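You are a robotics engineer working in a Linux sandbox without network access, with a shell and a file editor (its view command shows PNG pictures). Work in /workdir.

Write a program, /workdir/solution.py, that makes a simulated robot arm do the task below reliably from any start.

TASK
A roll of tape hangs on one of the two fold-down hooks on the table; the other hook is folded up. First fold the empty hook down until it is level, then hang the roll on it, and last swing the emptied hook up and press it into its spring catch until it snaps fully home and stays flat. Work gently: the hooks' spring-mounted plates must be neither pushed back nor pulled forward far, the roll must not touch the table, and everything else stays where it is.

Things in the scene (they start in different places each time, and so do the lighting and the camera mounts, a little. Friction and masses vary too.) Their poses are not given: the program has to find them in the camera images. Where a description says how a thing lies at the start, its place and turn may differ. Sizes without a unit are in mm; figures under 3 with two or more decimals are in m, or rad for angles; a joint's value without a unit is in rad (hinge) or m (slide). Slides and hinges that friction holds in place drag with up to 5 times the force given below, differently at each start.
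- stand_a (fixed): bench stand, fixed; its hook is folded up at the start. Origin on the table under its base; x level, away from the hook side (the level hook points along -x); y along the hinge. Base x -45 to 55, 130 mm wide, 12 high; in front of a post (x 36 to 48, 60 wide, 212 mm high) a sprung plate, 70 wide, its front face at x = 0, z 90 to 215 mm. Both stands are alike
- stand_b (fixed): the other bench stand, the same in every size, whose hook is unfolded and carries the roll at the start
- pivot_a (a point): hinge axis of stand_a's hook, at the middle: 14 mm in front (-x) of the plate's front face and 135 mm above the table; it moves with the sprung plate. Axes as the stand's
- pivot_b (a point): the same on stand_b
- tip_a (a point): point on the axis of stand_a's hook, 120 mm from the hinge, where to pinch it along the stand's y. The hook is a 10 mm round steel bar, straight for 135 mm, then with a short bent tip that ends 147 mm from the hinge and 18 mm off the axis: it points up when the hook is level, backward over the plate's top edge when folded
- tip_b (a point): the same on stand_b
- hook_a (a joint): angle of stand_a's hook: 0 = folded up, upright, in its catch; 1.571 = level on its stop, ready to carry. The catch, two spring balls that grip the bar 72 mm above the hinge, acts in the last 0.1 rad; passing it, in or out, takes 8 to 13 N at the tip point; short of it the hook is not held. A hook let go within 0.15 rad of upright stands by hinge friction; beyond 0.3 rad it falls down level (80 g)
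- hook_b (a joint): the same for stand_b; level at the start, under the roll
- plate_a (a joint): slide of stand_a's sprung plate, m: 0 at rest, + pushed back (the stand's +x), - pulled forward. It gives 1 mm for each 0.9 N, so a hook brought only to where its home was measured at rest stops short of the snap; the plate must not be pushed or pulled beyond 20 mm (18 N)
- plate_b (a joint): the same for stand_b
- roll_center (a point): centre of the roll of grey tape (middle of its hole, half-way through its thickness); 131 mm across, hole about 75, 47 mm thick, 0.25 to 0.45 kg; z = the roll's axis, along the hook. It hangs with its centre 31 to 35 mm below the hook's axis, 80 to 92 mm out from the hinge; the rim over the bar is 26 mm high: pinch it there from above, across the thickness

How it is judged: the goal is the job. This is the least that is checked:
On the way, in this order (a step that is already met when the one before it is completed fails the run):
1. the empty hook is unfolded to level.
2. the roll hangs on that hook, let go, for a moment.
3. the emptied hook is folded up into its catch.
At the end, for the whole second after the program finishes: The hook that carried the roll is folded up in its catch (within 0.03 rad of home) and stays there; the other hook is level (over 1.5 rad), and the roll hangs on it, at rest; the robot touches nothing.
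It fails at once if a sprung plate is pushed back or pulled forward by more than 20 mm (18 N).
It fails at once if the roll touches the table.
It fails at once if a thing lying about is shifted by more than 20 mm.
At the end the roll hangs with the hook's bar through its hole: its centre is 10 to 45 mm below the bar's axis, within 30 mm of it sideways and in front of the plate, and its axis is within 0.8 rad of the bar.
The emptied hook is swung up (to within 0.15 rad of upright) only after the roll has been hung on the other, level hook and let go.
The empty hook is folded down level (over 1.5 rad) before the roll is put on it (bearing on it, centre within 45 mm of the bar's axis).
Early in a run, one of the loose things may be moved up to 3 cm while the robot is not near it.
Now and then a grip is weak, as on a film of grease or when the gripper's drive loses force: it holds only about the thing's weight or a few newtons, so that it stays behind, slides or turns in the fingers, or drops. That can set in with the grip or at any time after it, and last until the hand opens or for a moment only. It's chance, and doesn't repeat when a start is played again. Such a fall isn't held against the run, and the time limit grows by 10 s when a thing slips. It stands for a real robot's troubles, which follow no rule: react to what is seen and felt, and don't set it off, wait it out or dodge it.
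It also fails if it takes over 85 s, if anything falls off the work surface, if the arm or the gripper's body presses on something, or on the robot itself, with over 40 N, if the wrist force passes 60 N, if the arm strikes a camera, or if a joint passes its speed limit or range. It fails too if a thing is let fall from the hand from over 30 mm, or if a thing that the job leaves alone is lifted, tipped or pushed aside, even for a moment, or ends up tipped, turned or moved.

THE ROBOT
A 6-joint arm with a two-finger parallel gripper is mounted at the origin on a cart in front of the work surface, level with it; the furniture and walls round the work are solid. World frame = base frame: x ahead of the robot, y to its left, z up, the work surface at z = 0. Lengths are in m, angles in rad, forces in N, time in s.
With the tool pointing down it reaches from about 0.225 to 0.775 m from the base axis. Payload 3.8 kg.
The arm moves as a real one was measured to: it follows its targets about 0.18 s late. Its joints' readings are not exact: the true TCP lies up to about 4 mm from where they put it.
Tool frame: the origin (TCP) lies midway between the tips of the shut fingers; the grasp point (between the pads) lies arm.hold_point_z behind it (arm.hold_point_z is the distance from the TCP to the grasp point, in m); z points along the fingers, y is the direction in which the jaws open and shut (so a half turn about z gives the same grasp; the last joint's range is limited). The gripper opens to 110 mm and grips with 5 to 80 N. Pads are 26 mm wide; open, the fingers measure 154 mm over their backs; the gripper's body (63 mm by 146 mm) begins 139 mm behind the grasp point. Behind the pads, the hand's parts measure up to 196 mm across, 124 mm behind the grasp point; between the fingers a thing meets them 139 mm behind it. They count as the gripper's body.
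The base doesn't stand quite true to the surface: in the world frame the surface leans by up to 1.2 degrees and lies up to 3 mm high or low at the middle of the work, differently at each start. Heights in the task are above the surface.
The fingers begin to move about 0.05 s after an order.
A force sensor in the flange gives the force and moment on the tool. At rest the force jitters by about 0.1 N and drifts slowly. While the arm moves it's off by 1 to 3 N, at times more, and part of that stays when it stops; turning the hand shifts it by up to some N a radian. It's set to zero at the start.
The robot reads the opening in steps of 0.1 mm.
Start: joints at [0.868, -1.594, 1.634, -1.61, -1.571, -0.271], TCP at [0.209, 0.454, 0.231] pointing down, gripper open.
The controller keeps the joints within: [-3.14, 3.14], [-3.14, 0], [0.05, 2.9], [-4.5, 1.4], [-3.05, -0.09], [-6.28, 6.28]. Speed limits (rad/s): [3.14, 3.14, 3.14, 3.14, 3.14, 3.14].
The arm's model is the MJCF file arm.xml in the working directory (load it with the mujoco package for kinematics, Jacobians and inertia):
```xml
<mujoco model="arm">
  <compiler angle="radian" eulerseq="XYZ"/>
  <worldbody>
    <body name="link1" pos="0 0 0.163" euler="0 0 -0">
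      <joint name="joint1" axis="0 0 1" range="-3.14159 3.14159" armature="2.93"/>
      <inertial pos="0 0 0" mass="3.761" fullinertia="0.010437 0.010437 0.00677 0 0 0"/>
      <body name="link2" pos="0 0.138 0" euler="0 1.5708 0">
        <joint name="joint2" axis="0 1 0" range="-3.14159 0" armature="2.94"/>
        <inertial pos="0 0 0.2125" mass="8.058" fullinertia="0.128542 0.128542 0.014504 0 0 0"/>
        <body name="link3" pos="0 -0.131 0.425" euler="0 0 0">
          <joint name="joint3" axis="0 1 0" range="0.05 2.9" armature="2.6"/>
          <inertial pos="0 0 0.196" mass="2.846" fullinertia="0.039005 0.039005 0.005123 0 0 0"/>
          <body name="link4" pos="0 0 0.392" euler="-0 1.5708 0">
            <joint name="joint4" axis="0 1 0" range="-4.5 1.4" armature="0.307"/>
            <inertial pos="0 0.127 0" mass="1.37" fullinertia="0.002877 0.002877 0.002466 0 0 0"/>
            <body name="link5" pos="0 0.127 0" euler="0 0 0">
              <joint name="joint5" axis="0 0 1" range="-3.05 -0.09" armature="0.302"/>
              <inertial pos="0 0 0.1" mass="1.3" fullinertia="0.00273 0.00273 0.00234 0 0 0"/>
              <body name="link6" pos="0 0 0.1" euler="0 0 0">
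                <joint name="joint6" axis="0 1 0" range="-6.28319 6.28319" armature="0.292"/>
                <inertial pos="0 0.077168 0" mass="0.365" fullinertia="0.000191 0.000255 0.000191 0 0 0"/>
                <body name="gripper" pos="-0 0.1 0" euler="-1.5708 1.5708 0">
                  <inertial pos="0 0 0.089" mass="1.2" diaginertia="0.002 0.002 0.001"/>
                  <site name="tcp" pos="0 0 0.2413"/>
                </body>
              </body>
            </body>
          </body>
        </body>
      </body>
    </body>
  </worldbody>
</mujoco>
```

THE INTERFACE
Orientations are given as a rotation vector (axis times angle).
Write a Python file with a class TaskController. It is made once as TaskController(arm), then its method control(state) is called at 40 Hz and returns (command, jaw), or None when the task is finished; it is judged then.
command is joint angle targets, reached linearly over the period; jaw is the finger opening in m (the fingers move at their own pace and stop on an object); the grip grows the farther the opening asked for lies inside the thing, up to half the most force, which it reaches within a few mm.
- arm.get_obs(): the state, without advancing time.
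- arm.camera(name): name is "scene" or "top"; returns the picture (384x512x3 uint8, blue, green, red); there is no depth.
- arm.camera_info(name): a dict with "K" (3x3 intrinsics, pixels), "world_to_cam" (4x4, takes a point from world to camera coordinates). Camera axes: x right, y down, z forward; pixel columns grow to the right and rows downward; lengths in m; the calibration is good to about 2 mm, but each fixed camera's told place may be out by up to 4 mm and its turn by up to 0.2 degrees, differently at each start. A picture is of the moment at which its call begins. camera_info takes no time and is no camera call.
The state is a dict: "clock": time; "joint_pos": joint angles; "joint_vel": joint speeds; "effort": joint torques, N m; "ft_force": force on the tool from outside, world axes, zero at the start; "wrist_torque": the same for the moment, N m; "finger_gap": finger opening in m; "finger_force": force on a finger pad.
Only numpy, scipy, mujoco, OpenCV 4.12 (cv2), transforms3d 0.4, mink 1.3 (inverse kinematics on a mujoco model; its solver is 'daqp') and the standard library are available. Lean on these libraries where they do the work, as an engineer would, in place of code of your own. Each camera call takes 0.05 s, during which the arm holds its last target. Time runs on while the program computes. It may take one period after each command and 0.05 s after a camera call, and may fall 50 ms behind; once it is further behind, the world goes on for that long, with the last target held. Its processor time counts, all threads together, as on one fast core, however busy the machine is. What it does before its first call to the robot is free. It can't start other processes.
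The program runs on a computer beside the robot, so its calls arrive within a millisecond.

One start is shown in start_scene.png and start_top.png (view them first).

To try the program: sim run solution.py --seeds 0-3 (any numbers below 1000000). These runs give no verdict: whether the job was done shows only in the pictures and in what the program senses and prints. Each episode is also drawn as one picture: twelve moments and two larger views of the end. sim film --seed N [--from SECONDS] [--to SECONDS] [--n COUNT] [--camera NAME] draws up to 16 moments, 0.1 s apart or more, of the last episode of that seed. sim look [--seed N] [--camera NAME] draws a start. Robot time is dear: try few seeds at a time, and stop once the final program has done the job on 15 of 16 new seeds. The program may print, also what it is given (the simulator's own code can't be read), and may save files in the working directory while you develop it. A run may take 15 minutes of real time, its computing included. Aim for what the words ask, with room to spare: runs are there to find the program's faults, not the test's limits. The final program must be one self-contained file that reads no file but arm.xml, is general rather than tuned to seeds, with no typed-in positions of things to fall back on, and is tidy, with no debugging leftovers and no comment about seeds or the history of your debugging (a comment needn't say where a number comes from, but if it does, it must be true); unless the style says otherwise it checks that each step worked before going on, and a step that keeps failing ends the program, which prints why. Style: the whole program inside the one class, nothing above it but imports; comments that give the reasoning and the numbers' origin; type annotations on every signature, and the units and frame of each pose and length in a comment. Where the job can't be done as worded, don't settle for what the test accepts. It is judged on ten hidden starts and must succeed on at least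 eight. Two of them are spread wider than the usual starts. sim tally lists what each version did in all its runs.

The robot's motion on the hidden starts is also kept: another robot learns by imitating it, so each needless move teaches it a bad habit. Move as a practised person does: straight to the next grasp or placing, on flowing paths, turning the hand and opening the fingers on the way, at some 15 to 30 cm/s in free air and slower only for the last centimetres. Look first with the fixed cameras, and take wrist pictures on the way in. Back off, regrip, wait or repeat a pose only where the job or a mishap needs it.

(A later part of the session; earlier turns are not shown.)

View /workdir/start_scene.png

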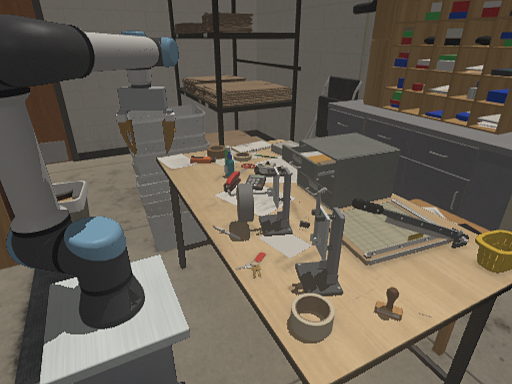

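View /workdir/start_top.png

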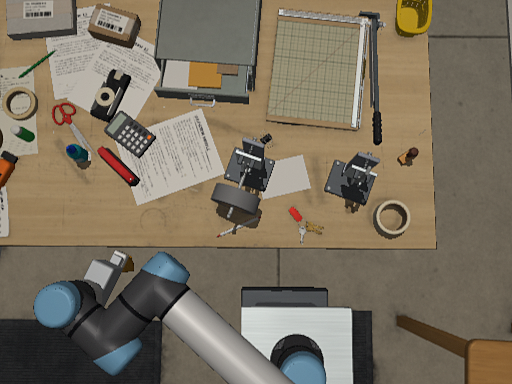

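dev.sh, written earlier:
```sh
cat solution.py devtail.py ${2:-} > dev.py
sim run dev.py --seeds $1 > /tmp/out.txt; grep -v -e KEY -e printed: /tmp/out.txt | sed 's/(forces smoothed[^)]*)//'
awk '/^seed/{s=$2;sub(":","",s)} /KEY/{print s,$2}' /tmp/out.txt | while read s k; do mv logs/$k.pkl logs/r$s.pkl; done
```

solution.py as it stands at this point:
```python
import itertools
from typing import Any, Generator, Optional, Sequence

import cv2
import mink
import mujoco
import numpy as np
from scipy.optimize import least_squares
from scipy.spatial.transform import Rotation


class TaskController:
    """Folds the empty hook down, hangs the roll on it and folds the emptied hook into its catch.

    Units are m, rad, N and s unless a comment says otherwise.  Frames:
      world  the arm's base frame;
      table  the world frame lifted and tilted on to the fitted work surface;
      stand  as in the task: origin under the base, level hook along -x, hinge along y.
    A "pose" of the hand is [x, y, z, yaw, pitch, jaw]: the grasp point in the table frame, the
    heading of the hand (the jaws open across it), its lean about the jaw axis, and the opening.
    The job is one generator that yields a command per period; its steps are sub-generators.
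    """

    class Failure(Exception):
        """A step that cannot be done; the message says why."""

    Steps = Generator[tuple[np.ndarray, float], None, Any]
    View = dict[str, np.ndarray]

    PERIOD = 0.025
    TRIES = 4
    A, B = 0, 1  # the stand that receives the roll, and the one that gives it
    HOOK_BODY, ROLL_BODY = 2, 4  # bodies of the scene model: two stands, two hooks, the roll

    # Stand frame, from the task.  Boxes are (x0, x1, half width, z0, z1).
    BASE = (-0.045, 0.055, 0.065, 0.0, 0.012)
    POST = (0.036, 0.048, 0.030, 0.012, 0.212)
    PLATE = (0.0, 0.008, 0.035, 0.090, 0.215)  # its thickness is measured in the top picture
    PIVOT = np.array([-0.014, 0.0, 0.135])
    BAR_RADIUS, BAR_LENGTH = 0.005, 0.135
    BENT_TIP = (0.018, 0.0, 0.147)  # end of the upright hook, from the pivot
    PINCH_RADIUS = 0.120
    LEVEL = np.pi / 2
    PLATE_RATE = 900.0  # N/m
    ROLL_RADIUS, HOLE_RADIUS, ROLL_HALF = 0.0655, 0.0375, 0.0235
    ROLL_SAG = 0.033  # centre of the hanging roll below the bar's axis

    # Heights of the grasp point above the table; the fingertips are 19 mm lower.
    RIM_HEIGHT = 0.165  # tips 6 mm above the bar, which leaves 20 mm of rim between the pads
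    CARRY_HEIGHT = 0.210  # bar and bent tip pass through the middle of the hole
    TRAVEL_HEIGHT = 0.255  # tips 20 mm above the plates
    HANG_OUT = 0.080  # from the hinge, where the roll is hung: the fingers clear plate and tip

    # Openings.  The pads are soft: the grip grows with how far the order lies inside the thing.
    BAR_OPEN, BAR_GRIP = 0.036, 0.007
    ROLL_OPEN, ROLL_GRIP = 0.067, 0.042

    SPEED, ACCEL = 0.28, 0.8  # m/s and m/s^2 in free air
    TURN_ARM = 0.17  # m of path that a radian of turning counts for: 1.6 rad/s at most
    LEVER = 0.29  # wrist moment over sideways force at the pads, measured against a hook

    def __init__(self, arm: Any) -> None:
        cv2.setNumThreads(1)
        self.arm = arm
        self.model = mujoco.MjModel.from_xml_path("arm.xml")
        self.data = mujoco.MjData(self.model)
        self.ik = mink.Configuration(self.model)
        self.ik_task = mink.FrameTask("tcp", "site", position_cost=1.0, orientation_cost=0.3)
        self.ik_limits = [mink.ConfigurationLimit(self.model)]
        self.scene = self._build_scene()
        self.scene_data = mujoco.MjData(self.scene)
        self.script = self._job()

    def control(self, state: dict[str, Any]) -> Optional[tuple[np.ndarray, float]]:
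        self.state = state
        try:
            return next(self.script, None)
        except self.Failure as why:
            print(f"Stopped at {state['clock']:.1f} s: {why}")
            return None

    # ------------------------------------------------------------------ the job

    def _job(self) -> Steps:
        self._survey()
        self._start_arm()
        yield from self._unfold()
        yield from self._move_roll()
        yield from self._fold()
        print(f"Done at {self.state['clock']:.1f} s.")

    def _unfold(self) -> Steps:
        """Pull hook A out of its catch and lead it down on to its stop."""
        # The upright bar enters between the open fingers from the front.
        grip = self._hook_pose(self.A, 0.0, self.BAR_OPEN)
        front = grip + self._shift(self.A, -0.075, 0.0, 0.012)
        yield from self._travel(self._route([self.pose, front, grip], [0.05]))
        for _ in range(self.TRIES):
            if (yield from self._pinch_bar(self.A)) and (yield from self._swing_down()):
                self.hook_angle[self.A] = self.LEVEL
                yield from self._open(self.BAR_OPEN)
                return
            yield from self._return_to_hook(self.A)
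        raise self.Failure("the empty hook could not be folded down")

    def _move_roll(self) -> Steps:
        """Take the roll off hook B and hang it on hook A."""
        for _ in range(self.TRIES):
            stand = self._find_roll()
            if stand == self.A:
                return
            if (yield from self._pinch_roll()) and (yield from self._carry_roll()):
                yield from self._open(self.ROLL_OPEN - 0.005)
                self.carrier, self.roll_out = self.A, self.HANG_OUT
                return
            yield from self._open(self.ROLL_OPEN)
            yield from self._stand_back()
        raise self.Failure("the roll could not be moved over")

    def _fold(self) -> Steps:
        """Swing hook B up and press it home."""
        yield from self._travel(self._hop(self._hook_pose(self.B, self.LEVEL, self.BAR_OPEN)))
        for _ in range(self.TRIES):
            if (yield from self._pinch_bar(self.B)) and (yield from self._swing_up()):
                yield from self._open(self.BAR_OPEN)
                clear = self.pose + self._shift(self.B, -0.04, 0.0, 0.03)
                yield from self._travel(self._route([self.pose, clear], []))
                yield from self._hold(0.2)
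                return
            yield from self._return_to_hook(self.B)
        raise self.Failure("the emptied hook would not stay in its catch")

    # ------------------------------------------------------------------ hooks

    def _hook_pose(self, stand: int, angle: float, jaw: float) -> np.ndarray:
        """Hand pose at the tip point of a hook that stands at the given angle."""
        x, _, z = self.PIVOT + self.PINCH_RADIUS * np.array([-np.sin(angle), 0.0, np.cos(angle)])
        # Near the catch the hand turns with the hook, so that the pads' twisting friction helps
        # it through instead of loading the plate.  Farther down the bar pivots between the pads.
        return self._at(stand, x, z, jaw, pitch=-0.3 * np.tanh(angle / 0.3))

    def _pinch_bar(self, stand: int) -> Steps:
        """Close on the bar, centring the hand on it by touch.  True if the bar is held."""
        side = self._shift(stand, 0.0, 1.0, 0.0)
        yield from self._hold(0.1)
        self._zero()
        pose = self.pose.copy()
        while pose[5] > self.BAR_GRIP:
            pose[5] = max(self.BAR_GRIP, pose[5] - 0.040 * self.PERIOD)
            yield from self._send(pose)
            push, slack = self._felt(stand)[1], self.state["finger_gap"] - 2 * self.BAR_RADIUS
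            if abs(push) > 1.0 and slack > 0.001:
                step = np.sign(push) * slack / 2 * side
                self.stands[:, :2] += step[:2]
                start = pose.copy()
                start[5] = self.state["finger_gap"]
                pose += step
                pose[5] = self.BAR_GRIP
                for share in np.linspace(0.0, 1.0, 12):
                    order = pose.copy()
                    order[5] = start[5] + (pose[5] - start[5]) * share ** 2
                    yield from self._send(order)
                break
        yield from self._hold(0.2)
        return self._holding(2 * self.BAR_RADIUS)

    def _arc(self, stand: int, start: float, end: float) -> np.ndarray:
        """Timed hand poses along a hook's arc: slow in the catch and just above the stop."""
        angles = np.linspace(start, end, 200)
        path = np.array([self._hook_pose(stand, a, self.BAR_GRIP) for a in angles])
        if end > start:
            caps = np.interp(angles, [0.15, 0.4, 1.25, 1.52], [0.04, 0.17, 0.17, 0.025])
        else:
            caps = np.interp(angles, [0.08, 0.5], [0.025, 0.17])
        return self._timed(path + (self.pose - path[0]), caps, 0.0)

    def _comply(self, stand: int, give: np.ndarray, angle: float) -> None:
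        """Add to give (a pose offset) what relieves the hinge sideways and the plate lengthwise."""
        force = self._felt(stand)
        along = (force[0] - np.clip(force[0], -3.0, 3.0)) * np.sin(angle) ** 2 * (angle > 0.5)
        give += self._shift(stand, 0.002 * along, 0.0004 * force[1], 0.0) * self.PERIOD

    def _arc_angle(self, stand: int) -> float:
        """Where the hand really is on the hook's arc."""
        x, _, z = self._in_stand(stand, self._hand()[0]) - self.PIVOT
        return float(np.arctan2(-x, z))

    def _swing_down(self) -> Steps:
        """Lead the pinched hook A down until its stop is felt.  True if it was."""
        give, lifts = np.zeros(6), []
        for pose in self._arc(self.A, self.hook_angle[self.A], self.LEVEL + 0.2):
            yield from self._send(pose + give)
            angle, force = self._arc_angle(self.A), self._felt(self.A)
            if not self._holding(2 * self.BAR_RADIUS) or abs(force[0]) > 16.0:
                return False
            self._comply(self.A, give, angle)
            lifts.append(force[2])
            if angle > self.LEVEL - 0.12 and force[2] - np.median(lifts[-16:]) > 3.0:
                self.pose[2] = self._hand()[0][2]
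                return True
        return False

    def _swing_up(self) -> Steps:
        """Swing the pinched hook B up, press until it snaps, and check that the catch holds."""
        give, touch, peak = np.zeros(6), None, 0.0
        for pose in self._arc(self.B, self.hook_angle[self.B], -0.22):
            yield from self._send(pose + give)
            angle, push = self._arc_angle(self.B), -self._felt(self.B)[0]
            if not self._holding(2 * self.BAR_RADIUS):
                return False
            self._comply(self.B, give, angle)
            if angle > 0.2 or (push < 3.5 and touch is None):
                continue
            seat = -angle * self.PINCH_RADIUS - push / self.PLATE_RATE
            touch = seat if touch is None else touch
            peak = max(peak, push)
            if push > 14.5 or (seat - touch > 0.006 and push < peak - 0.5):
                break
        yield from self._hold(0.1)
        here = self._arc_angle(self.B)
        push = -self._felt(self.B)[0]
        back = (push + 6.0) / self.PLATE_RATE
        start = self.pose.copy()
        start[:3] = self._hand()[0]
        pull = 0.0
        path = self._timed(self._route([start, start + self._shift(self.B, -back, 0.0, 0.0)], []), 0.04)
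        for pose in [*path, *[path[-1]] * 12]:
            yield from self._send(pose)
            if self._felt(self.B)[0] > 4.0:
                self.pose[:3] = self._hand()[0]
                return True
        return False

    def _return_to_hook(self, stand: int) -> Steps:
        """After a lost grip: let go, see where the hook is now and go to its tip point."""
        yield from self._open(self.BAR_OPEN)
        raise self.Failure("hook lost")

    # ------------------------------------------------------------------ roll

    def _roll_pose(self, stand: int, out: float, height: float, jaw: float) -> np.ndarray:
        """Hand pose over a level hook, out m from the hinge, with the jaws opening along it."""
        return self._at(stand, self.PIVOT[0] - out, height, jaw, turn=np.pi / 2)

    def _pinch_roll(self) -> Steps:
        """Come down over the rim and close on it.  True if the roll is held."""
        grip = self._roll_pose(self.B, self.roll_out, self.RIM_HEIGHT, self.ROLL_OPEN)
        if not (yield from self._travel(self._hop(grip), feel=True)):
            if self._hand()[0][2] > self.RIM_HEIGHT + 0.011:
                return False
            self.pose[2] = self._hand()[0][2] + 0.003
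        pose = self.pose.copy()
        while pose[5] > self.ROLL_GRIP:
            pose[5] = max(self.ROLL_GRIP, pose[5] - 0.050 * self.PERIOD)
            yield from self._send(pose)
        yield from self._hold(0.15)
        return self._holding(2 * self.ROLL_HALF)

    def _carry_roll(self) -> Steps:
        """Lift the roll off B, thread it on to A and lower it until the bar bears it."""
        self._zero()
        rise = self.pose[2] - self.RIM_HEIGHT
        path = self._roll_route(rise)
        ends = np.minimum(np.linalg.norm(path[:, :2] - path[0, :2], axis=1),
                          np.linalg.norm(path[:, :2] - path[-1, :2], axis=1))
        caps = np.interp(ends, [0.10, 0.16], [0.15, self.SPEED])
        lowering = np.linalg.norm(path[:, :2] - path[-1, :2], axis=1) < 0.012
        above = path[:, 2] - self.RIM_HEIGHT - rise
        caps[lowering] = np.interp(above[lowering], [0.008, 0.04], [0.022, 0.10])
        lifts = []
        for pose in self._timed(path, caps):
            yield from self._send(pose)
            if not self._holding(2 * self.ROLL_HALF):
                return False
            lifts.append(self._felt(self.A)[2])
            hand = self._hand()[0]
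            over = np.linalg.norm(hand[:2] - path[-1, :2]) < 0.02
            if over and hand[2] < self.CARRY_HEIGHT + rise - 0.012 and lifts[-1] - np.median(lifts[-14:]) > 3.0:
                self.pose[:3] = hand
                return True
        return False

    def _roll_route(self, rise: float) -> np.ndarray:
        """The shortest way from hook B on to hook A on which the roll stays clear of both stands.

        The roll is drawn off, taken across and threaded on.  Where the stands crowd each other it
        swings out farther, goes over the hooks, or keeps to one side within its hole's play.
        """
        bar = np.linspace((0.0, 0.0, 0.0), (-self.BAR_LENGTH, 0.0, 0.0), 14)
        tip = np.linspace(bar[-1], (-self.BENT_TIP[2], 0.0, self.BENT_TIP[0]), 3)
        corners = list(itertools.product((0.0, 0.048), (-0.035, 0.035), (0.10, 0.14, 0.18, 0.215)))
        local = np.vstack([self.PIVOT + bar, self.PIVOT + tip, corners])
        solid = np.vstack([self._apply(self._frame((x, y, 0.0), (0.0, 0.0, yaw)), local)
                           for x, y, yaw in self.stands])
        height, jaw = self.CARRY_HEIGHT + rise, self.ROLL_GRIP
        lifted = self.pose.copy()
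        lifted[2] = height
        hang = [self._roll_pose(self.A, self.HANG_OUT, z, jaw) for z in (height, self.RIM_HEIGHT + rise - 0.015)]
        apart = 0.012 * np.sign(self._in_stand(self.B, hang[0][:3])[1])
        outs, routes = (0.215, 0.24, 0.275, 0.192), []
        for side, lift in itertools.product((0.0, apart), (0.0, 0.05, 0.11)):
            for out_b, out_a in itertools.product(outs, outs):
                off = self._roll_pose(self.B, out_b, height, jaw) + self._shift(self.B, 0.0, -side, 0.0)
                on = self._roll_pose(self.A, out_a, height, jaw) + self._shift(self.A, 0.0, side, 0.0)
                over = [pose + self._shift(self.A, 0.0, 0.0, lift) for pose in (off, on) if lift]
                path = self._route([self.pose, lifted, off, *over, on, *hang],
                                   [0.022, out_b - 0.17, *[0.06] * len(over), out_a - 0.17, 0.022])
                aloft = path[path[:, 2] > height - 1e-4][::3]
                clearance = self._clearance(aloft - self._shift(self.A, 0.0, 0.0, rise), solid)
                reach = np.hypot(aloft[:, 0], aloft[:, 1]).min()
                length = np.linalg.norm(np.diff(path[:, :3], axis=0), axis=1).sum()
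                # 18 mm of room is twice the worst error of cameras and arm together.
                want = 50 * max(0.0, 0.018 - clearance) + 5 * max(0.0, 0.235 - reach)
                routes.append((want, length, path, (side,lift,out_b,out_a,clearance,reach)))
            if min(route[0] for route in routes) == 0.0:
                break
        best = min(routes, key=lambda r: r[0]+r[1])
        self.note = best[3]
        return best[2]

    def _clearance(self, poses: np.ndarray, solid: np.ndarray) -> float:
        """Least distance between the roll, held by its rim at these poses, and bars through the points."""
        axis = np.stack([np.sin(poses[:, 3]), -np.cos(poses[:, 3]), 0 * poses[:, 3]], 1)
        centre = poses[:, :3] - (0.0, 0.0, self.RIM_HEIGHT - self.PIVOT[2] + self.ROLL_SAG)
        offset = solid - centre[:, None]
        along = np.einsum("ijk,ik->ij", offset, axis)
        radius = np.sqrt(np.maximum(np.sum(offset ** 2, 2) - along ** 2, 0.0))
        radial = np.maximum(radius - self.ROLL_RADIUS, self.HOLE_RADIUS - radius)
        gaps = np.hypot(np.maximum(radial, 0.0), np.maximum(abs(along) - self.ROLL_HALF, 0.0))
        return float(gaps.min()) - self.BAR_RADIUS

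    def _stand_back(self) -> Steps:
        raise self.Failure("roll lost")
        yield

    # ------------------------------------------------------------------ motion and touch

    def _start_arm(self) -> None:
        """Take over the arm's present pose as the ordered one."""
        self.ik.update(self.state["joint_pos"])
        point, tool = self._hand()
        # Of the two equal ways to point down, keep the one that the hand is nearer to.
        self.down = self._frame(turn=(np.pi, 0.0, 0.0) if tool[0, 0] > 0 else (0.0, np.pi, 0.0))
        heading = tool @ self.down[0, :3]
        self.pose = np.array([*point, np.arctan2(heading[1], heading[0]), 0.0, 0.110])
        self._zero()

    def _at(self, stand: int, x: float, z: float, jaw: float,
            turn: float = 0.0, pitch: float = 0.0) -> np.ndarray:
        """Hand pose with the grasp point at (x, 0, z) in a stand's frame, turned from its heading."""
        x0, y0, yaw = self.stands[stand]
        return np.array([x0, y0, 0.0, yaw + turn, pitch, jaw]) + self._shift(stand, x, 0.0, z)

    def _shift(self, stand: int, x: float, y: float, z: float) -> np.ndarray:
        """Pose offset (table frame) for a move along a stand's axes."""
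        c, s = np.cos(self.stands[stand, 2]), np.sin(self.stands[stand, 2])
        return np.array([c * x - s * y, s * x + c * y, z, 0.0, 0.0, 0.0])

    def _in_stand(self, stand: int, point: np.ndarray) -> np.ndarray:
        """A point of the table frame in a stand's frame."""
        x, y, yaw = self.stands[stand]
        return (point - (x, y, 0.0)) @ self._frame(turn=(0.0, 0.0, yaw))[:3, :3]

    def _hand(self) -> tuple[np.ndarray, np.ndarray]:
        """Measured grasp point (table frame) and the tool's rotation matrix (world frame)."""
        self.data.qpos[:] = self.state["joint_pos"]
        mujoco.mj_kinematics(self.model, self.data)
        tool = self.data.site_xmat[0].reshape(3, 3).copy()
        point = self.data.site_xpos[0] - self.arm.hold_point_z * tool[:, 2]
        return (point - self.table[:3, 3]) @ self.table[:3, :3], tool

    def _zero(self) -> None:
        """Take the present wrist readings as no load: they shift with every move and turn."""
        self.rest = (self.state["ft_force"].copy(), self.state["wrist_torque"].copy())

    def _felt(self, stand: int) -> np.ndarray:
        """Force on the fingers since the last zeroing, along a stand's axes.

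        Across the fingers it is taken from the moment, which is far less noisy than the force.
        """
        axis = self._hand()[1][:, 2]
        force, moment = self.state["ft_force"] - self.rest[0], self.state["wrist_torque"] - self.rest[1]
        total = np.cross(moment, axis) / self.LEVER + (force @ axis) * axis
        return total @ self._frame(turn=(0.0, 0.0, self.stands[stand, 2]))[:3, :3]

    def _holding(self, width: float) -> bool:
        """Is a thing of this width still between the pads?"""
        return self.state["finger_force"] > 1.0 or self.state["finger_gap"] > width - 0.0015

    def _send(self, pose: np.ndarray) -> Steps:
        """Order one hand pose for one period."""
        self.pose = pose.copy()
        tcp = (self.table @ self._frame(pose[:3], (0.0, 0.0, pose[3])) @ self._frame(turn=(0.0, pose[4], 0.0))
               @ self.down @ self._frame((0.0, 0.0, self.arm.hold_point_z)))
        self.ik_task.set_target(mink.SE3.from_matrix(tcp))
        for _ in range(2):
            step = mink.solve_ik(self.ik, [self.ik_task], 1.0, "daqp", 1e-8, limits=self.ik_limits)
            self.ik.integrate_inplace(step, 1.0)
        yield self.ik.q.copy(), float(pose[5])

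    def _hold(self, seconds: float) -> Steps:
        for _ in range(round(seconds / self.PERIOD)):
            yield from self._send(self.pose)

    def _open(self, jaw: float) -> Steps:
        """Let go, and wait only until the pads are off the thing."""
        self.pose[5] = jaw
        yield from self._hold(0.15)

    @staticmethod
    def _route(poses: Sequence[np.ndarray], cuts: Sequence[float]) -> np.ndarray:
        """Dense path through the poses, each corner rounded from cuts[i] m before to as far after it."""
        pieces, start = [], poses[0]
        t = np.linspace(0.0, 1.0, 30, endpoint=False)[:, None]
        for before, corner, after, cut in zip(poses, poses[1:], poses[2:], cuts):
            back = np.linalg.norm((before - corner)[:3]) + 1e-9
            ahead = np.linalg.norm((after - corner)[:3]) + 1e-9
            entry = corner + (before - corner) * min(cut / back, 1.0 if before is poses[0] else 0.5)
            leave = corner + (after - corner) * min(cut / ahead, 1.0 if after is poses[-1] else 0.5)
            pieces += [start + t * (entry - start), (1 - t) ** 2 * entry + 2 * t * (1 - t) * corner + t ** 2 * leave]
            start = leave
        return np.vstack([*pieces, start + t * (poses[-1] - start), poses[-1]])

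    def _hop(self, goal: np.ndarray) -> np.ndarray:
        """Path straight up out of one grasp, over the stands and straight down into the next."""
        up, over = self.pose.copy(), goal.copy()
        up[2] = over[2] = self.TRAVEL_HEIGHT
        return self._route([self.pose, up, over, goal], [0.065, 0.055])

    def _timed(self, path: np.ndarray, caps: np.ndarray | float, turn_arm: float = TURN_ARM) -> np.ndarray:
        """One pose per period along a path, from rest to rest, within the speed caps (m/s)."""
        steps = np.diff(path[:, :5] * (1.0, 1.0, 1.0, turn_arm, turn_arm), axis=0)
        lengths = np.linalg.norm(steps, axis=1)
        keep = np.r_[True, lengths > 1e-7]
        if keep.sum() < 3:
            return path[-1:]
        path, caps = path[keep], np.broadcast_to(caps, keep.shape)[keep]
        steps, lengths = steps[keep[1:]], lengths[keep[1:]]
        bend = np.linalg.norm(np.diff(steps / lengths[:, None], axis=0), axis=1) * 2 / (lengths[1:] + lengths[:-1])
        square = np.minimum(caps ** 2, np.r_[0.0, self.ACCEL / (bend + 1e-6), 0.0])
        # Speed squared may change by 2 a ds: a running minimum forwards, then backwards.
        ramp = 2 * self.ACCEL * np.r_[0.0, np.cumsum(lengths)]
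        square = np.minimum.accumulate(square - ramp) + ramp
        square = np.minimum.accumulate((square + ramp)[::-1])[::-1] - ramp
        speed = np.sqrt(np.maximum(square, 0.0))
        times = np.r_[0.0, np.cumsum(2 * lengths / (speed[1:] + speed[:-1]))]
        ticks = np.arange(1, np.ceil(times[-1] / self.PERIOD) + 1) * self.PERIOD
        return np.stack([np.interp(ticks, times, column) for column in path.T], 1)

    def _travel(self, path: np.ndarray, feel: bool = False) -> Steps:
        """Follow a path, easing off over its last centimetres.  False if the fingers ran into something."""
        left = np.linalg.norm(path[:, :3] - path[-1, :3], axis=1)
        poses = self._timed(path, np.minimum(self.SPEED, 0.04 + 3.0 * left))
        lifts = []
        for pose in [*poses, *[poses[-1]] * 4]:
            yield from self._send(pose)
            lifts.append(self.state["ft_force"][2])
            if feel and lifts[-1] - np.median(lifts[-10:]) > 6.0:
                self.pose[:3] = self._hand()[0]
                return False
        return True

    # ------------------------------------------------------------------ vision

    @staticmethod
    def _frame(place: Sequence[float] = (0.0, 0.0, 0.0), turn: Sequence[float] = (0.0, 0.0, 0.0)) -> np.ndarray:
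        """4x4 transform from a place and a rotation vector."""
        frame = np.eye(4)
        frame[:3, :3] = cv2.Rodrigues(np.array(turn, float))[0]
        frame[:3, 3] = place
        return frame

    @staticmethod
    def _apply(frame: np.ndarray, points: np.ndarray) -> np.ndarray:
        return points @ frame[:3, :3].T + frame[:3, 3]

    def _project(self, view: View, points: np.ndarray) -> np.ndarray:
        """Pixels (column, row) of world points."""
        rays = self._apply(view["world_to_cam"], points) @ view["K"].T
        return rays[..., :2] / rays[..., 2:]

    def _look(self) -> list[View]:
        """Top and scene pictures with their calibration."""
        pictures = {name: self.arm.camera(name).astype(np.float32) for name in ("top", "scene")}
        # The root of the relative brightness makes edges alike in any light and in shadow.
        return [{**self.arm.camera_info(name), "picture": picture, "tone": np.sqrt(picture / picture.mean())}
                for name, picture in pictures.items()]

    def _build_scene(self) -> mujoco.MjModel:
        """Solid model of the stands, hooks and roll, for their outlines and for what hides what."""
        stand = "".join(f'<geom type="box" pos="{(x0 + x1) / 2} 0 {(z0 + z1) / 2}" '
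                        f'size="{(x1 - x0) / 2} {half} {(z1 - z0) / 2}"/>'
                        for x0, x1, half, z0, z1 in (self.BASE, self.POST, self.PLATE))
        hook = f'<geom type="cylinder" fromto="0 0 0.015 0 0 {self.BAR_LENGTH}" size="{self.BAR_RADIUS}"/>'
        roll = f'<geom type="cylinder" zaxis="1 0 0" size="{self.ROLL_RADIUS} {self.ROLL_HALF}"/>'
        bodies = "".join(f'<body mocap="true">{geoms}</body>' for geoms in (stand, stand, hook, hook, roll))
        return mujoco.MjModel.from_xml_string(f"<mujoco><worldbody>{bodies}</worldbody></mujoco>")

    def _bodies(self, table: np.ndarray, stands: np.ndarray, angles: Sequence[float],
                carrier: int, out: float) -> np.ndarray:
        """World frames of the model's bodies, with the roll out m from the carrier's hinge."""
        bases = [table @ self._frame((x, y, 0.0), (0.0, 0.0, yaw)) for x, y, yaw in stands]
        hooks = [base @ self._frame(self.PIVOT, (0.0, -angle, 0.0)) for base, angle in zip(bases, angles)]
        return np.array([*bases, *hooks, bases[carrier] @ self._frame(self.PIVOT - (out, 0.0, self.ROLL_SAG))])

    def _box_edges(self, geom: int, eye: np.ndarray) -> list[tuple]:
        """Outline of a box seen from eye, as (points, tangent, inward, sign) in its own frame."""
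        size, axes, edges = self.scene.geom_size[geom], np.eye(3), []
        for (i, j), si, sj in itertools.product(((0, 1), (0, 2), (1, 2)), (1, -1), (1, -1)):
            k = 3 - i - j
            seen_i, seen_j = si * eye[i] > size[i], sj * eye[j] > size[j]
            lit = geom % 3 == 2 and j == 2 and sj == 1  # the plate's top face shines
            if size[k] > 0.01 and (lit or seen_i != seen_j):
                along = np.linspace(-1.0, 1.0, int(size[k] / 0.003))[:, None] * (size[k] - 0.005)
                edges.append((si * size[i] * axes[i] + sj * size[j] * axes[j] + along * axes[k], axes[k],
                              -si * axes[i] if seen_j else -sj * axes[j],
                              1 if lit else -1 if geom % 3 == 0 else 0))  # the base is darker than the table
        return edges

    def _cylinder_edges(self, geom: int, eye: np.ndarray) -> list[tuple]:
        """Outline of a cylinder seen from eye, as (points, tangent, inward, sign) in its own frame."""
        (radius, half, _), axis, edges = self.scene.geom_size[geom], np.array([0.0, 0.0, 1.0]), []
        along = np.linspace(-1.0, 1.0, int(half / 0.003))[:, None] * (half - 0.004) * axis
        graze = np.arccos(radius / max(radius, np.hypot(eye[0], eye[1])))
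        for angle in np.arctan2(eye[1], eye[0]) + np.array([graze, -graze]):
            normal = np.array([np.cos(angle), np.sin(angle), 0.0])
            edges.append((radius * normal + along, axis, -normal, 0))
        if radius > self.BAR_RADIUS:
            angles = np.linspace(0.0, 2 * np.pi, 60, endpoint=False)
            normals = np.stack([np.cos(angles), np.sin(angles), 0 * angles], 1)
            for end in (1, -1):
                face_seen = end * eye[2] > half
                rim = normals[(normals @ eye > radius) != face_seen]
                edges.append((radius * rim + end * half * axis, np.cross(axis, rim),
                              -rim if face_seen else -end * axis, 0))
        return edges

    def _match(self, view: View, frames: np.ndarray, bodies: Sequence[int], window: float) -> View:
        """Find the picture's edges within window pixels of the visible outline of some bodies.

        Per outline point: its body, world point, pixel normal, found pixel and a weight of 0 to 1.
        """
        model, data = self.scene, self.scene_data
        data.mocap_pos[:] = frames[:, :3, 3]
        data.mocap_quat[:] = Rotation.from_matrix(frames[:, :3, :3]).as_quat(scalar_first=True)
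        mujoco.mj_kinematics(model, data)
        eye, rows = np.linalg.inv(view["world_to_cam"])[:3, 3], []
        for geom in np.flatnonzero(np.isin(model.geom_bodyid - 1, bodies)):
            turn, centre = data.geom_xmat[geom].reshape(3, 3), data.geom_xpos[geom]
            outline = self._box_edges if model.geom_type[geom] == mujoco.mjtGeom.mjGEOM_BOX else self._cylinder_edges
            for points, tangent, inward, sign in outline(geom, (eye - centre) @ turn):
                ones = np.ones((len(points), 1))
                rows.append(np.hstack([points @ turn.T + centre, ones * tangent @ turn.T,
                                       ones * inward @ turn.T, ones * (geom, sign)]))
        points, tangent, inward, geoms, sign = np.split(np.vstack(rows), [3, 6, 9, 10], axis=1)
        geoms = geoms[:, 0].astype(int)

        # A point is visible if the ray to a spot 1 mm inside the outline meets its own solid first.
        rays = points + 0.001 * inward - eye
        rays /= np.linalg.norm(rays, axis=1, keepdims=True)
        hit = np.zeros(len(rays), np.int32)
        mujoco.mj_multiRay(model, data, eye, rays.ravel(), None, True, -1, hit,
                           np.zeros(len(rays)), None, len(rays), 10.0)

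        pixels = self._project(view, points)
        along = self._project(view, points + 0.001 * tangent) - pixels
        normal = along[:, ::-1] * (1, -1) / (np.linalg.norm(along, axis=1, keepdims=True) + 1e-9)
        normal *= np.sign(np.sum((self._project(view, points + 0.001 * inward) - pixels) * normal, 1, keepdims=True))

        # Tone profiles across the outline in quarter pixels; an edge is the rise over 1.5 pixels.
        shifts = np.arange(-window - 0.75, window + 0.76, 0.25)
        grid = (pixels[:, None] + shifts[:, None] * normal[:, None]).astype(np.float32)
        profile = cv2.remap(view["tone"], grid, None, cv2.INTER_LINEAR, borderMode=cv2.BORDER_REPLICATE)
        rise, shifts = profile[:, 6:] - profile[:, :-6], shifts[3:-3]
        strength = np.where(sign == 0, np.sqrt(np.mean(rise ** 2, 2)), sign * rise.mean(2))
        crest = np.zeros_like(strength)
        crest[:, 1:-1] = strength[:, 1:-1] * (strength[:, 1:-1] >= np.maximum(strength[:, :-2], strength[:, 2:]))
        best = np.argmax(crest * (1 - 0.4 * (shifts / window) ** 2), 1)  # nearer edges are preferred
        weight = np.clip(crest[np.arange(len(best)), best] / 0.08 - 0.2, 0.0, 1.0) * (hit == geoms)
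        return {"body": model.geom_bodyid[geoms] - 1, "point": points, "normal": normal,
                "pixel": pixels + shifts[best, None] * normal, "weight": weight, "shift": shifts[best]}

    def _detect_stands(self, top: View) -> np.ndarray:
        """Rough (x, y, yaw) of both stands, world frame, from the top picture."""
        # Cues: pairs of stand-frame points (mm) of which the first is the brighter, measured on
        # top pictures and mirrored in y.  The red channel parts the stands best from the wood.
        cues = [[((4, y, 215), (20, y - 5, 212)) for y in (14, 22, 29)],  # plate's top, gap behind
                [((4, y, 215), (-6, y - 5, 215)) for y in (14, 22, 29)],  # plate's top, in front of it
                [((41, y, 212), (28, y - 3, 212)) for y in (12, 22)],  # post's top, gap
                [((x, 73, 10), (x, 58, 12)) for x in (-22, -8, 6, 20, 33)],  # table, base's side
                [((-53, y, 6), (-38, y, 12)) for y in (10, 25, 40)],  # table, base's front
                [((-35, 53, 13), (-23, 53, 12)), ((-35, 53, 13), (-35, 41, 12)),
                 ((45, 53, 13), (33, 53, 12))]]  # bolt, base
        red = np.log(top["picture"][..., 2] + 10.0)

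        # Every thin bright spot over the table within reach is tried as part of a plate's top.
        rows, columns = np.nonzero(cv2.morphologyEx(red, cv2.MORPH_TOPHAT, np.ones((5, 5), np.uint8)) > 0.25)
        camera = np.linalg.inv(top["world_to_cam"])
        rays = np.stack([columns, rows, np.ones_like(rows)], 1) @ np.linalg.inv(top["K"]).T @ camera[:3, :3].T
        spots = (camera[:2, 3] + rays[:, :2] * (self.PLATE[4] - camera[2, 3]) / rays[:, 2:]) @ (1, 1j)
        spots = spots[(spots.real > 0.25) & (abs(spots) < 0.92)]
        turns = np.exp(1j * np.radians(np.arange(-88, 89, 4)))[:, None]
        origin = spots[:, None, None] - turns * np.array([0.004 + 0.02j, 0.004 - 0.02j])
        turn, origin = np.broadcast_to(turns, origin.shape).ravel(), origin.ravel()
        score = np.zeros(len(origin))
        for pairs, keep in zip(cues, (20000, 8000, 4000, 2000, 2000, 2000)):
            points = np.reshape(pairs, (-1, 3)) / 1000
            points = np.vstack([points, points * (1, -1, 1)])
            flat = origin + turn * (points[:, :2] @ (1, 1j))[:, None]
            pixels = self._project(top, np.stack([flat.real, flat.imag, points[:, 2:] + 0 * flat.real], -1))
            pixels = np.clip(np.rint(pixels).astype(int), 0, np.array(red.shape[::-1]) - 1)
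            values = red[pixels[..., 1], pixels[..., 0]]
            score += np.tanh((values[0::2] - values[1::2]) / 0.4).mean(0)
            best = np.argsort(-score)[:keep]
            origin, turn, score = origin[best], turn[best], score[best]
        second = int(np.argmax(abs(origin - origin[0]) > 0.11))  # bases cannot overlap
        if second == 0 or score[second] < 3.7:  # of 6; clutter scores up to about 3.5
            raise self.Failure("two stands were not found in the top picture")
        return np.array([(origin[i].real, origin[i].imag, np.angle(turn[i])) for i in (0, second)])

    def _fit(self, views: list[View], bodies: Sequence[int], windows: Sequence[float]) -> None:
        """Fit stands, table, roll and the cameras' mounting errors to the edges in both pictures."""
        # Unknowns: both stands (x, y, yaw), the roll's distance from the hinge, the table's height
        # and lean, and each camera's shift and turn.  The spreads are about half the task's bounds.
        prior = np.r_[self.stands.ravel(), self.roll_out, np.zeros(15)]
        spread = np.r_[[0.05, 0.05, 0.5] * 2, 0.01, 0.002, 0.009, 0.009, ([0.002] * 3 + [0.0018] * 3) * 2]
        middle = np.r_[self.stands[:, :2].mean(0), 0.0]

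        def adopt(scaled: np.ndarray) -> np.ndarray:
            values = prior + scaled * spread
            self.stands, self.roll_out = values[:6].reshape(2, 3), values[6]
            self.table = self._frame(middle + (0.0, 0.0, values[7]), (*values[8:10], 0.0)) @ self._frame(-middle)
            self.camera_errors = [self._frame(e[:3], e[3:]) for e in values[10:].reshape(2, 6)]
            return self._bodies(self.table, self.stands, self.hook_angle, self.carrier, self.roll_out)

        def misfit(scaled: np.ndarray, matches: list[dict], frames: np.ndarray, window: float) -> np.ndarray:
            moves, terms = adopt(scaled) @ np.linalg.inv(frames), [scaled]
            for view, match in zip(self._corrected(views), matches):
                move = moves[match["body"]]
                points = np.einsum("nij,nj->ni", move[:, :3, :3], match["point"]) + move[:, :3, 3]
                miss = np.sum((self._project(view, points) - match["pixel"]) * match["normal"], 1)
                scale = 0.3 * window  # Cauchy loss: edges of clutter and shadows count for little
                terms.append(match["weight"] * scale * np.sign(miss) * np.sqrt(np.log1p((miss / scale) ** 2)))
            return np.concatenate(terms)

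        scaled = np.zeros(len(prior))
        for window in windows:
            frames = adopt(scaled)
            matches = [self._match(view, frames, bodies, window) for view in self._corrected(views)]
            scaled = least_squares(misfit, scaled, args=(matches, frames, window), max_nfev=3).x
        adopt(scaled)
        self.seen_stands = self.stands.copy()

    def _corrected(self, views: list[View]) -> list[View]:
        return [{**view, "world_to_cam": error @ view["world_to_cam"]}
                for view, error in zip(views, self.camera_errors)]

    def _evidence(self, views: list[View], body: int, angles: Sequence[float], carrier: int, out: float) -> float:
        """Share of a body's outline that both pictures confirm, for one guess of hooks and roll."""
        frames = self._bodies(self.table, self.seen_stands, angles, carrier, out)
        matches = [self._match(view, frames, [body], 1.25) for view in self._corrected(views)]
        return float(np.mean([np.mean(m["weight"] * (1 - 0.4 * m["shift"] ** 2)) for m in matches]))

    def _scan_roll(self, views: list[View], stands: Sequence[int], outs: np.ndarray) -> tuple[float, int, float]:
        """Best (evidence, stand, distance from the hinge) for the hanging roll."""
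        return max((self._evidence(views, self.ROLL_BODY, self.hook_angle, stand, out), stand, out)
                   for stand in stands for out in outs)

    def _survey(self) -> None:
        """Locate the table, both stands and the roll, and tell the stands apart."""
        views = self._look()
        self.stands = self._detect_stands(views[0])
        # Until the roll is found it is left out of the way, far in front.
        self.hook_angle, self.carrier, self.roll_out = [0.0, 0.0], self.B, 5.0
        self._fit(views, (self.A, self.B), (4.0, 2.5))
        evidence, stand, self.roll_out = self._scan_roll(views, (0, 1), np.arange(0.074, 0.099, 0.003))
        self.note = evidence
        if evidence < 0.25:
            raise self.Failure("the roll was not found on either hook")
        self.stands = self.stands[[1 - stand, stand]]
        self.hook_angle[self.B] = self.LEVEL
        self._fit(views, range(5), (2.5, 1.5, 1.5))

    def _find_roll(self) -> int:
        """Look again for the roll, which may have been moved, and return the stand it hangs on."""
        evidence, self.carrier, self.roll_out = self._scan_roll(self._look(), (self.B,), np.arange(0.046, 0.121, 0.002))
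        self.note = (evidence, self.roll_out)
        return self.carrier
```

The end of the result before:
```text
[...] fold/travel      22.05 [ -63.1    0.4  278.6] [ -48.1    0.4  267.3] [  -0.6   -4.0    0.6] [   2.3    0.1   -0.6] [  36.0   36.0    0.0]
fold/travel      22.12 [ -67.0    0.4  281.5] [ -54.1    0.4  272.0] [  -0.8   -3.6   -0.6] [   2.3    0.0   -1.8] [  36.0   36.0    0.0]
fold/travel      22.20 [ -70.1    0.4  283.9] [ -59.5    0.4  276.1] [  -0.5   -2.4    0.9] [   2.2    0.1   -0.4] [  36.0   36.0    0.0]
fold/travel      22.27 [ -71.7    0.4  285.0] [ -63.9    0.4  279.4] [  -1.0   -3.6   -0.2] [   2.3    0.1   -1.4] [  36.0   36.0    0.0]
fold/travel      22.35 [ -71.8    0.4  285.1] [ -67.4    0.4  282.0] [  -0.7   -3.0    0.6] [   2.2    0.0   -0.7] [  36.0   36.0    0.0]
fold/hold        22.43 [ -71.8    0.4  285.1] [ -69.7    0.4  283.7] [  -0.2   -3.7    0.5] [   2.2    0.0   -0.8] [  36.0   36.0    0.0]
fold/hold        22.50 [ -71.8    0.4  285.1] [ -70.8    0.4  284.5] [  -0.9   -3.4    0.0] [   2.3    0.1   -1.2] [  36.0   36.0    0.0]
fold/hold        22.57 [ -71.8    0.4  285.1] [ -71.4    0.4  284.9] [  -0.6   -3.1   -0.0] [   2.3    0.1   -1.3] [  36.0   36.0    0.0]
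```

```bash
cd /workdir; python - <<'E'
s=open('solution.py').read()
a=s.index('    def _unfold'); b=s.index('    # ------------------------------------------------------------------ roll')
s=s[:a]+'''    def _unfold(self) -> Steps:
        """Pull hook A out of its catch and lead it down on to its stop."""
        # The upright bar enters between the open fingers from the front.
        grip = self._hook_pose(self.A, 0.0, self.BAR_OPEN)
        front = grip + self._shift(self.A, -0.075, 0.0, 0.012)
        yield from self._travel(self._route([self.pose, front, grip], [0.05]))
        for _ in range(self.TRIES):
            held = yield from self._pinch_bar(self.A, self.BAR_FIRM)
            if held and (yield from self._swing_down()):
                self.hook_angle[self.A] = self.LEVEL
                yield from self._open(self.BAR_OPEN)
                return
            yield from self._return_to_hook(self.A, held)
        raise self.Failure("the empty hook could not be folded down")

    def _move_roll(self) -> Steps:
        """Take the roll off hook B and hang it on hook A."""
        yield from self._find_roll([self.B])
        for _ in range(self.TRIES):
            if (yield from self._pinch_roll()) and (yield from self._carry_roll()):
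                yield from self._open(self.ROLL_OPEN - 0.005)
                self.carrier, self.roll_out = self.A, self.HANG_OUT
                return
            print(f"{self.state['clock']:.1f} s: the roll is not in hand; looking for it.")
            yield from self._open(self.ROLL_OPEN)
            yield from self._travel(self._route([self.pose, self._raised(self.pose)], []))
            yield from self._find_roll([self.A, self.B])
            if self.carrier == self.A:
                return
        raise self.Failure("the roll could not be moved over")

    def _fold(self) -> Steps:
        """Swing hook B up and press it home."""
        yield from self._travel(self._hop(self._hook_pose(self.B, self.LEVEL, self.BAR_OPEN)))
        for _ in range(self.TRIES):
            held = yield from self._pinch_bar(self.B, self.BAR_LIGHT)
            if held and (yield from self._swing_up()) and (yield from self._caught()):
                yield from self._open(self.BAR_OPEN)
                clear = self.pose + self._shift(self.B, -0.04, 0.0, 0.03)
                yield from self._travel(self._route([self.pose, clear], []))
                yield from self._hold(0.2)
                return
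            yield from self._return_to_hook(self.B, held)
        raise self.Failure("the emptied hook would not stay in its catch")

    # ------------------------------------------------------------------ hooks

    def _hook_pose(self, stand: int, angle: float, jaw: float) -> np.ndarray:
        """Hand pose at the tip point of a hook that stands at the given angle."""
        x, _, z = self.PIVOT + self.PINCH_RADIUS * np.array([-np.sin(angle), 0.0, np.cos(angle)])
        # The bar pivots between the pads.  While hook A leaves its catch the hand leans with it, so
        # that the pads' twisting friction helps instead of loading the plate.  For hook B the hand
        # stays upright: leaning shifts the wrist sensor, which has to feel the snap.
        return self._at(stand, x, z, jaw, pitch=-0.2 * np.tanh(angle / 0.2) * (stand == self.A))

    def _pinch_bar(self, stand: int, grip: float) -> Steps:
        """Close on the bar to the given opening, centring the hand by touch.  True if it is held."""
        self._zero()
        pose = self.pose.copy()
        while pose[5] > grip:
            pose[5] = max(grip, pose[5] - 0.045 * self.PERIOD)
            yield from self._send(pose)
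            push, gap = self._felt(stand)[1], self.state["finger_gap"]
            if abs(push) > 1.0 and gap > 2 * self.BAR_RADIUS:
                # One finger has met the bar, which lies half the remaining play off centre.  The
                # error is mostly the cameras' and the arm's, so it holds for both stands.
                step = self._shift(stand, 0.0, np.sign(push) * (gap / 2 - self.BAR_RADIUS), 0.0)
                self.stands[:, :2] += step[:2]
                self.note = ('off', stand, np.sign(push) * (gap / 2 - self.BAR_RADIUS))
                pose += step
                for share in np.linspace(0.0, 1.0, 12):
                    pose[5] = gap + (grip - gap) * share ** 2
                    yield from self._send(pose)
                break
        yield from self._hold(0.175)
        return self._holding(2 * self.BAR_RADIUS)

    def _arc(self, stand: int, end: float, angles: Sequence[float], speeds: Sequence[float]) -> np.ndarray:
        """Timed hand poses from here along a hook's arc, with speed caps (m/s) given at some angles."""
        sweep = np.linspace(self.hook_angle[stand], end, 200)
        path = np.array([self._hook_pose(stand, angle, 0.0) for angle in sweep])
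        return self._timed(path + (self.pose - path[0]), np.interp(sweep, angles, speeds), 0.0)

    def _arc_angle(self, stand: int) -> float:
        """Where the hand really is on the hook's arc."""
        x, _, z = self._in_stand(stand, self._hand()[0]) - self.PIVOT
        return float(np.arctan2(-x, z))

    def _give(self, stand: int, angle: float) -> np.ndarray:
        """This period's pose offset that relieves the hinge sideways and the plate along the bar."""
        force = self._felt(stand)
        # Lengthwise, the first 3 N are pad friction and sensor shift; near upright it is the catch.
        along = (force[0] - np.clip(force[0], -3.0, 3.0)) * np.sin(angle) ** 2 * (angle > 0.5)
        return self._shift(stand, 0.002 * along, 0.0006 * force[1], 0.0) * self.PERIOD

    def _swing_down(self) -> Steps:
        """Lead the pinched hook A down until its stop is felt.  True if it was."""
        give, lifts = np.zeros(6), []
        for pose in self._arc(self.A, self.LEVEL + 0.2, (0.15, 0.4, 1.3, 1.56), (0.04, 0.17, 0.17, 0.03)):
            angle, force = self._arc_angle(self.A), self._felt(self.A)
            if not self._holding(2 * self.BAR_RADIUS) or abs(force[0]) > self.PLATE_FORCE:
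                return False
            lifts.append(force[2])
            if angle > self.LEVEL - 0.12 and force[2] - np.median(lifts[-16:]) > 3.0:
                self.pose[2] = self._hand()[0][2]
                return True
            give += self._give(self.A, angle)
            pose[5] = np.interp(angle, (0.2, 0.3), (self.BAR_FIRM, self.BAR_LIGHT))
            yield from self._send(pose + give)
        return False

    def _swing_up(self) -> Steps:
        """Swing the pinched hook B up and press it on.  True if it was pressed as far as it goes."""
        give, touch = np.zeros(6), None
        for pose in self._arc(self.B, -0.19, (0.02, 0.15, 0.5), (0.022, 0.04, 0.17)):
            angle, push = self._arc_angle(self.B), -self._felt(self.B)[0]
            if not self._holding(2 * self.BAR_RADIUS):
                return False
            if 0.2 < angle < 0.3:
                self.drag = max(push, 0.5)
            # The hand's travel less the plate's is the tip's travel towards the plate.  From where
            # the catch begins to bear it is 11 mm to home, and the last 3 mm go by themselves.
            seat = -angle * self.PINCH_RADIUS - push / self.PLATE_RATE
            if touch is None and angle < 0.2 and push > self.drag + 1.5:
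                touch = seat
            if push > self.PLATE_FORCE or (touch is not None and seat - touch > 0.0085):
                return True
            give += self._give(self.B, angle)
            yield from self._send(pose + give)
        return touch is not None

    def _caught(self) -> Steps:
        """Ease the plate back and draw on a little: a hook that is home takes the plate along."""
        start, need = self.pose.copy(), self.drag + 2.0  # the catch holds 8 N more than the drag
        start[:3] = self._hand()[0]
        back = (need + 2.0 - self._felt(self.B)[0]) / self.PLATE_RATE
        poses = self._timed(self._route([start, start + self._shift(self.B, -back, 0.0, 0.0)], []), 0.04)
        for pose in [*poses, *[poses[-1]] * 14]:
            yield from self._send(pose)
            if self._felt(self.B)[0] > need:
                self.pose[:3] = self._hand()[0]
                return True
        return False

    def _return_to_hook(self, stand: int, was_held: bool) -> Steps:
        """After a failed try: let go and bring the open fingers to where the hook is now."""
        print(f"{self.state['clock']:.1f} s: lost the hook of stand {'ab'[stand]}; taking it again.")
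        self.pose[:3] = self._hand()[0]
        angle = self._arc_angle(stand)
        yield from self._open(self.BAR_OPEN)
        if was_held:
            # Lost at the catch it stays there, A in it and B just short of it; elsewhere it falls.
            self.hook_angle[stand] = self.LEVEL if angle > 0.35 else 0.1 * (stand == self.B)
            via = []
        else:
            yield from self._stand_back(stand)
            self.hook_angle[stand] = self._scan_hook(self._look(), stand)
            via = [self._raised(self._hook_pose(stand, self.hook_angle[stand], self.BAR_OPEN))
                   + self._shift(stand, -0.05, 0.0, 0.0)]
        grip = self._hook_pose(stand, self.hook_angle[stand], self.BAR_OPEN)
        yield from self._travel(self._route([self.pose, *via, grip], [0.03] * len(via)))

'''+s[b:]
a=s.index('    def _stand_back'); b=s.index('    # ------------------------------------------------------------------ motion')
s=s[:a]+'''    def _find_roll(self, stands: Sequence[int]) -> Steps:
        """See where along which of these stands' hooks the roll hangs now."""
        for moved in (False, True):
            if moved:
                yield from self._stand_back(self.carrier)
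            evidence, stand, out = self._scan_roll(self._look(), stands, np.arange(0.040, 0.121, 0.002))
            self.note = (evidence, stand, out)
            if evidence > 0.4:
                self.carrier, self.roll_out = stand, out
                return
        raise self.Failure("the roll hangs on neither hook")

    def _stand_back(self, stand: int) -> Steps:
        """Clear the cameras' view of a stand: go up, and towards the robot's base."""
        up = self._raised(self.pose)
        away = up.copy()
        away[:2] = 0.26 * self.stands[stand, :2] / np.linalg.norm(self.stands[stand, :2])
        away[2] += 0.04
        yield from self._travel(self._route([self.pose, up, away], [0.03]))
        yield from self._hold(0.1)

'''+s[b:]
a=s.index('    def _find_roll(self) -> int')
s=s[:a]
s=s.replace('''    def _survey(self)''','''    def _scan_hook(self, views: list[View], stand: int) -> float:
        """The angle of a stand's hook that the pictures confirm best."""
        angles = np.linspace(0.0, self.LEVEL, 60)
        guesses = np.where(np.arange(2) == stand, angles[:, None], self.hook_angle)
        evidence = [self._evidence(views, self.HOOK_BODY + stand, guess, self.carrier, self.roll_out)
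                    for guess in guesses]
        return float(angles[np.argmax(evidence)])

    def _survey(self)''')
s=s.replace('''        up, over = self.pose.copy(), goal.copy()
        up[2] = over[2] = self.TRAVEL_HEIGHT
        return self._route([self.pose, up, over, goal], [0.065, 0.055])
''','''        return self._route([self.pose, self._raised(self.pose), self._raised(goal), goal], [0.065, 0.055])

    def _raised(self, pose: np.ndarray) -> np.ndarray:
        """The same pose, high enough for the fingers to pass over the stands."""
        return np.r_[pose[:2], max(pose[2], self.TRAVEL_HEIGHT), pose[3:]]
''')
s=s.replace("BAR_OPEN, BAR_GRIP = 0.036, 0.007","BAR_OPEN, BAR_FIRM, BAR_LIGHT = 0.034, 0.0070, 0.0076  # gripping with about 21 and 12 N")
s=s.replace("    ROLL_RADIUS, HOLE","    PLATE_FORCE = 15.8  # most that is put on a plate; the task allows 18 N\n    ROLL_RADIUS, HOLE")
s=s.replace("TURN_ARM = 0.17  # m of path that a radian of turning counts for: 1.6 rad/s at most","TURN_ARM = 0.15  # m of path that a radian of turning counts for: 1.9 rad/s at most")
s=s.replace("        self.script = self._job()","        self.drag = 3.0  # N at the tip point that pad and hinge friction take; measured on the way up\n        self.script = self._job()")
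open('solution.py','w').write(s.rstrip()+'\n')
E
cat > summ.py <<'E'
import pickle,numpy as np,sys
for s in sys.argv[1:]:
    d=pickle.load(open(f'logs/r{s}.pkl','rb')); L=d['log']
    def seg(t): return [l for l in L if t in l['tag']]
    def loc(l,k):
        x,y,a=d['seen'][k];R=np.array([[np.cos(a),np.sin(a),0],[-np.sin(a),np.cos(a),0],[0,0,1]]); return R@(l['pos']-[x,y,0])*1000
    o=f"{s}: T={L[-1]['t']:.1f} "
    offs=[(n[1],round(n[2]*1000,1)) for n in d['notes'] if isinstance(n,tuple) and n[0]=='off']
    o+=f"off{[(a,float(b)) for a,b in offs]} "
    S=seg('swing_down')
    if S:
        u=[l for l in S if loc(l,0)[2]>245]
        o+=f"pull {max([l['felt'][0][0] for l in u]+[0]):.1f} at {min([loc(l,0)[0]+14 for l in u if l['felt'][0][0]==max(x['felt'][0][0] for x in u)]+[0]):.1f} lat {max(abs(l['felt'][0][1]) for l in S):.1f} stopz {loc(S[-1],0)[2]:.1f} | "
    S=seg('carry')
    if S: o+=f"pickz {loc(S[0],1)[2]:.1f} fx0 {L[L.index(S[0])-1]['felt'][1][0]-L[L.index(S[0])-28]['felt'][1][0]:.1f} hor {max(np.hypot(*l['felt'][0][:2]) for l in S):.1f} putz {loc(S[-1],0)[2]:.1f} | " if False else f"pickz {loc(S[0],1)[2]:.1f} hor {max(np.hypot(*l['felt'][0][:2]) for l in S):.1f} putz {loc(S[-1],0)[2]:.1f} | "
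    S=seg('swing_up')+seg('caught')
    if S:
        dr=[-l['felt'][1][0] for l in S if -45<loc(l,1)[0]<-38]
        o+=f"drag {np.mean(dr or [0]):.1f} ff {S[-1]['ff']:.0f} push {max(-l['felt'][1][0] for l in S):.1f} umax {max(loc(l,1)[0]+14 for l in S):.1f} home {loc(S[-1],1)[0]+14+S[-1]['felt'][1][0]/.9:.1f} tug {S[-1]['felt'][1][0]:.1f} "
    o+=str([tuple(round(float(v),3) for v in n) for n in d['notes'] if isinstance(n,tuple) and len(n)==3 and n[0]!='off'])
    print(o)
E
bash dev.sh 0-3; python summ.py 0 1 2 3
```

```text
seed 0: ran (24.43 s, 0.58 s of it while the program computed)
  peaks : {'wrist_N': 13.26, 'joint_speed': 0.61}
    Done at 23.1 s.
seed 1: ran (26.38 s, 0.66 s of it while the program computed)
  peaks : {'wrist_N': 15.79, 'joint_speed': 0.53}
    Done at 25.1 s.
seed 2: ran (24.49 s, 0.62 s of it while the program computed)
  peaks : {'wrist_N': 15.11, 'joint_speed': 0.5}
    Done at 23.2 s.
seed 3: ran (23.79 s, 0.67 s of it while the program computed)
  peaks : {'wrist_N': 17.87, 'joint_speed': 0.58}
    Done at 22.5 s.
seed 0 drawn, picture: /workdir/pics/film_32_0.png
seed 1 drawn, picture: /workdir/pics/film_32_1.png
seed 2 drawn, picture: /workdir/pics/film_32_2.png
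seed 3 drawn, picture: /workdir/pics/film_32_3.png
4 run
0: T=23.1 off[(0, -1.6), (1, 1.6)] pull 4.3 at -6.5 lat 5.2 stopz 138.2 | pickz 165.0 hor 1.8 putz 168.8 | drag 3.5 ff 10 push 11.4 umax 13.5 home 5.6 tug 4.8 [(0.83, 1.0, 0.084)]
1: T=25.1 off[(1, -1.6)] pull 6.6 at -9.5 lat 4.0 stopz 126.7 | pickz 165.0 hor 2.4 putz 167.5 | drag 3.3 ff 11 push 12.7 umax 17.1 home 7.8 tug 5.2 [(0.839, 1.0, 0.09)]
2: T=23.2 off[(0, -1.6), (1, -1.0)] pull 6.2 at -8.5 lat 5.1 stopz 125.8 | pickz 165.0 hor 1.0 putz 165.7 | drag 3.1 ff 10 push 12.4 umax 18.4 home 9.4 tug 4.7 [(0.897, 1.0, 0.086)]
3: T=22.5 off[] pull 5.4 at -8.7 lat 2.5 stopz 125.0 | pickz 165.0 hor 1.3 putz 163.8 | drag 4.1 ff 12 push 13.2 umax 18.2 home 8.7 tug 5.9 [(0.716, 1.0, 0.09)]
```

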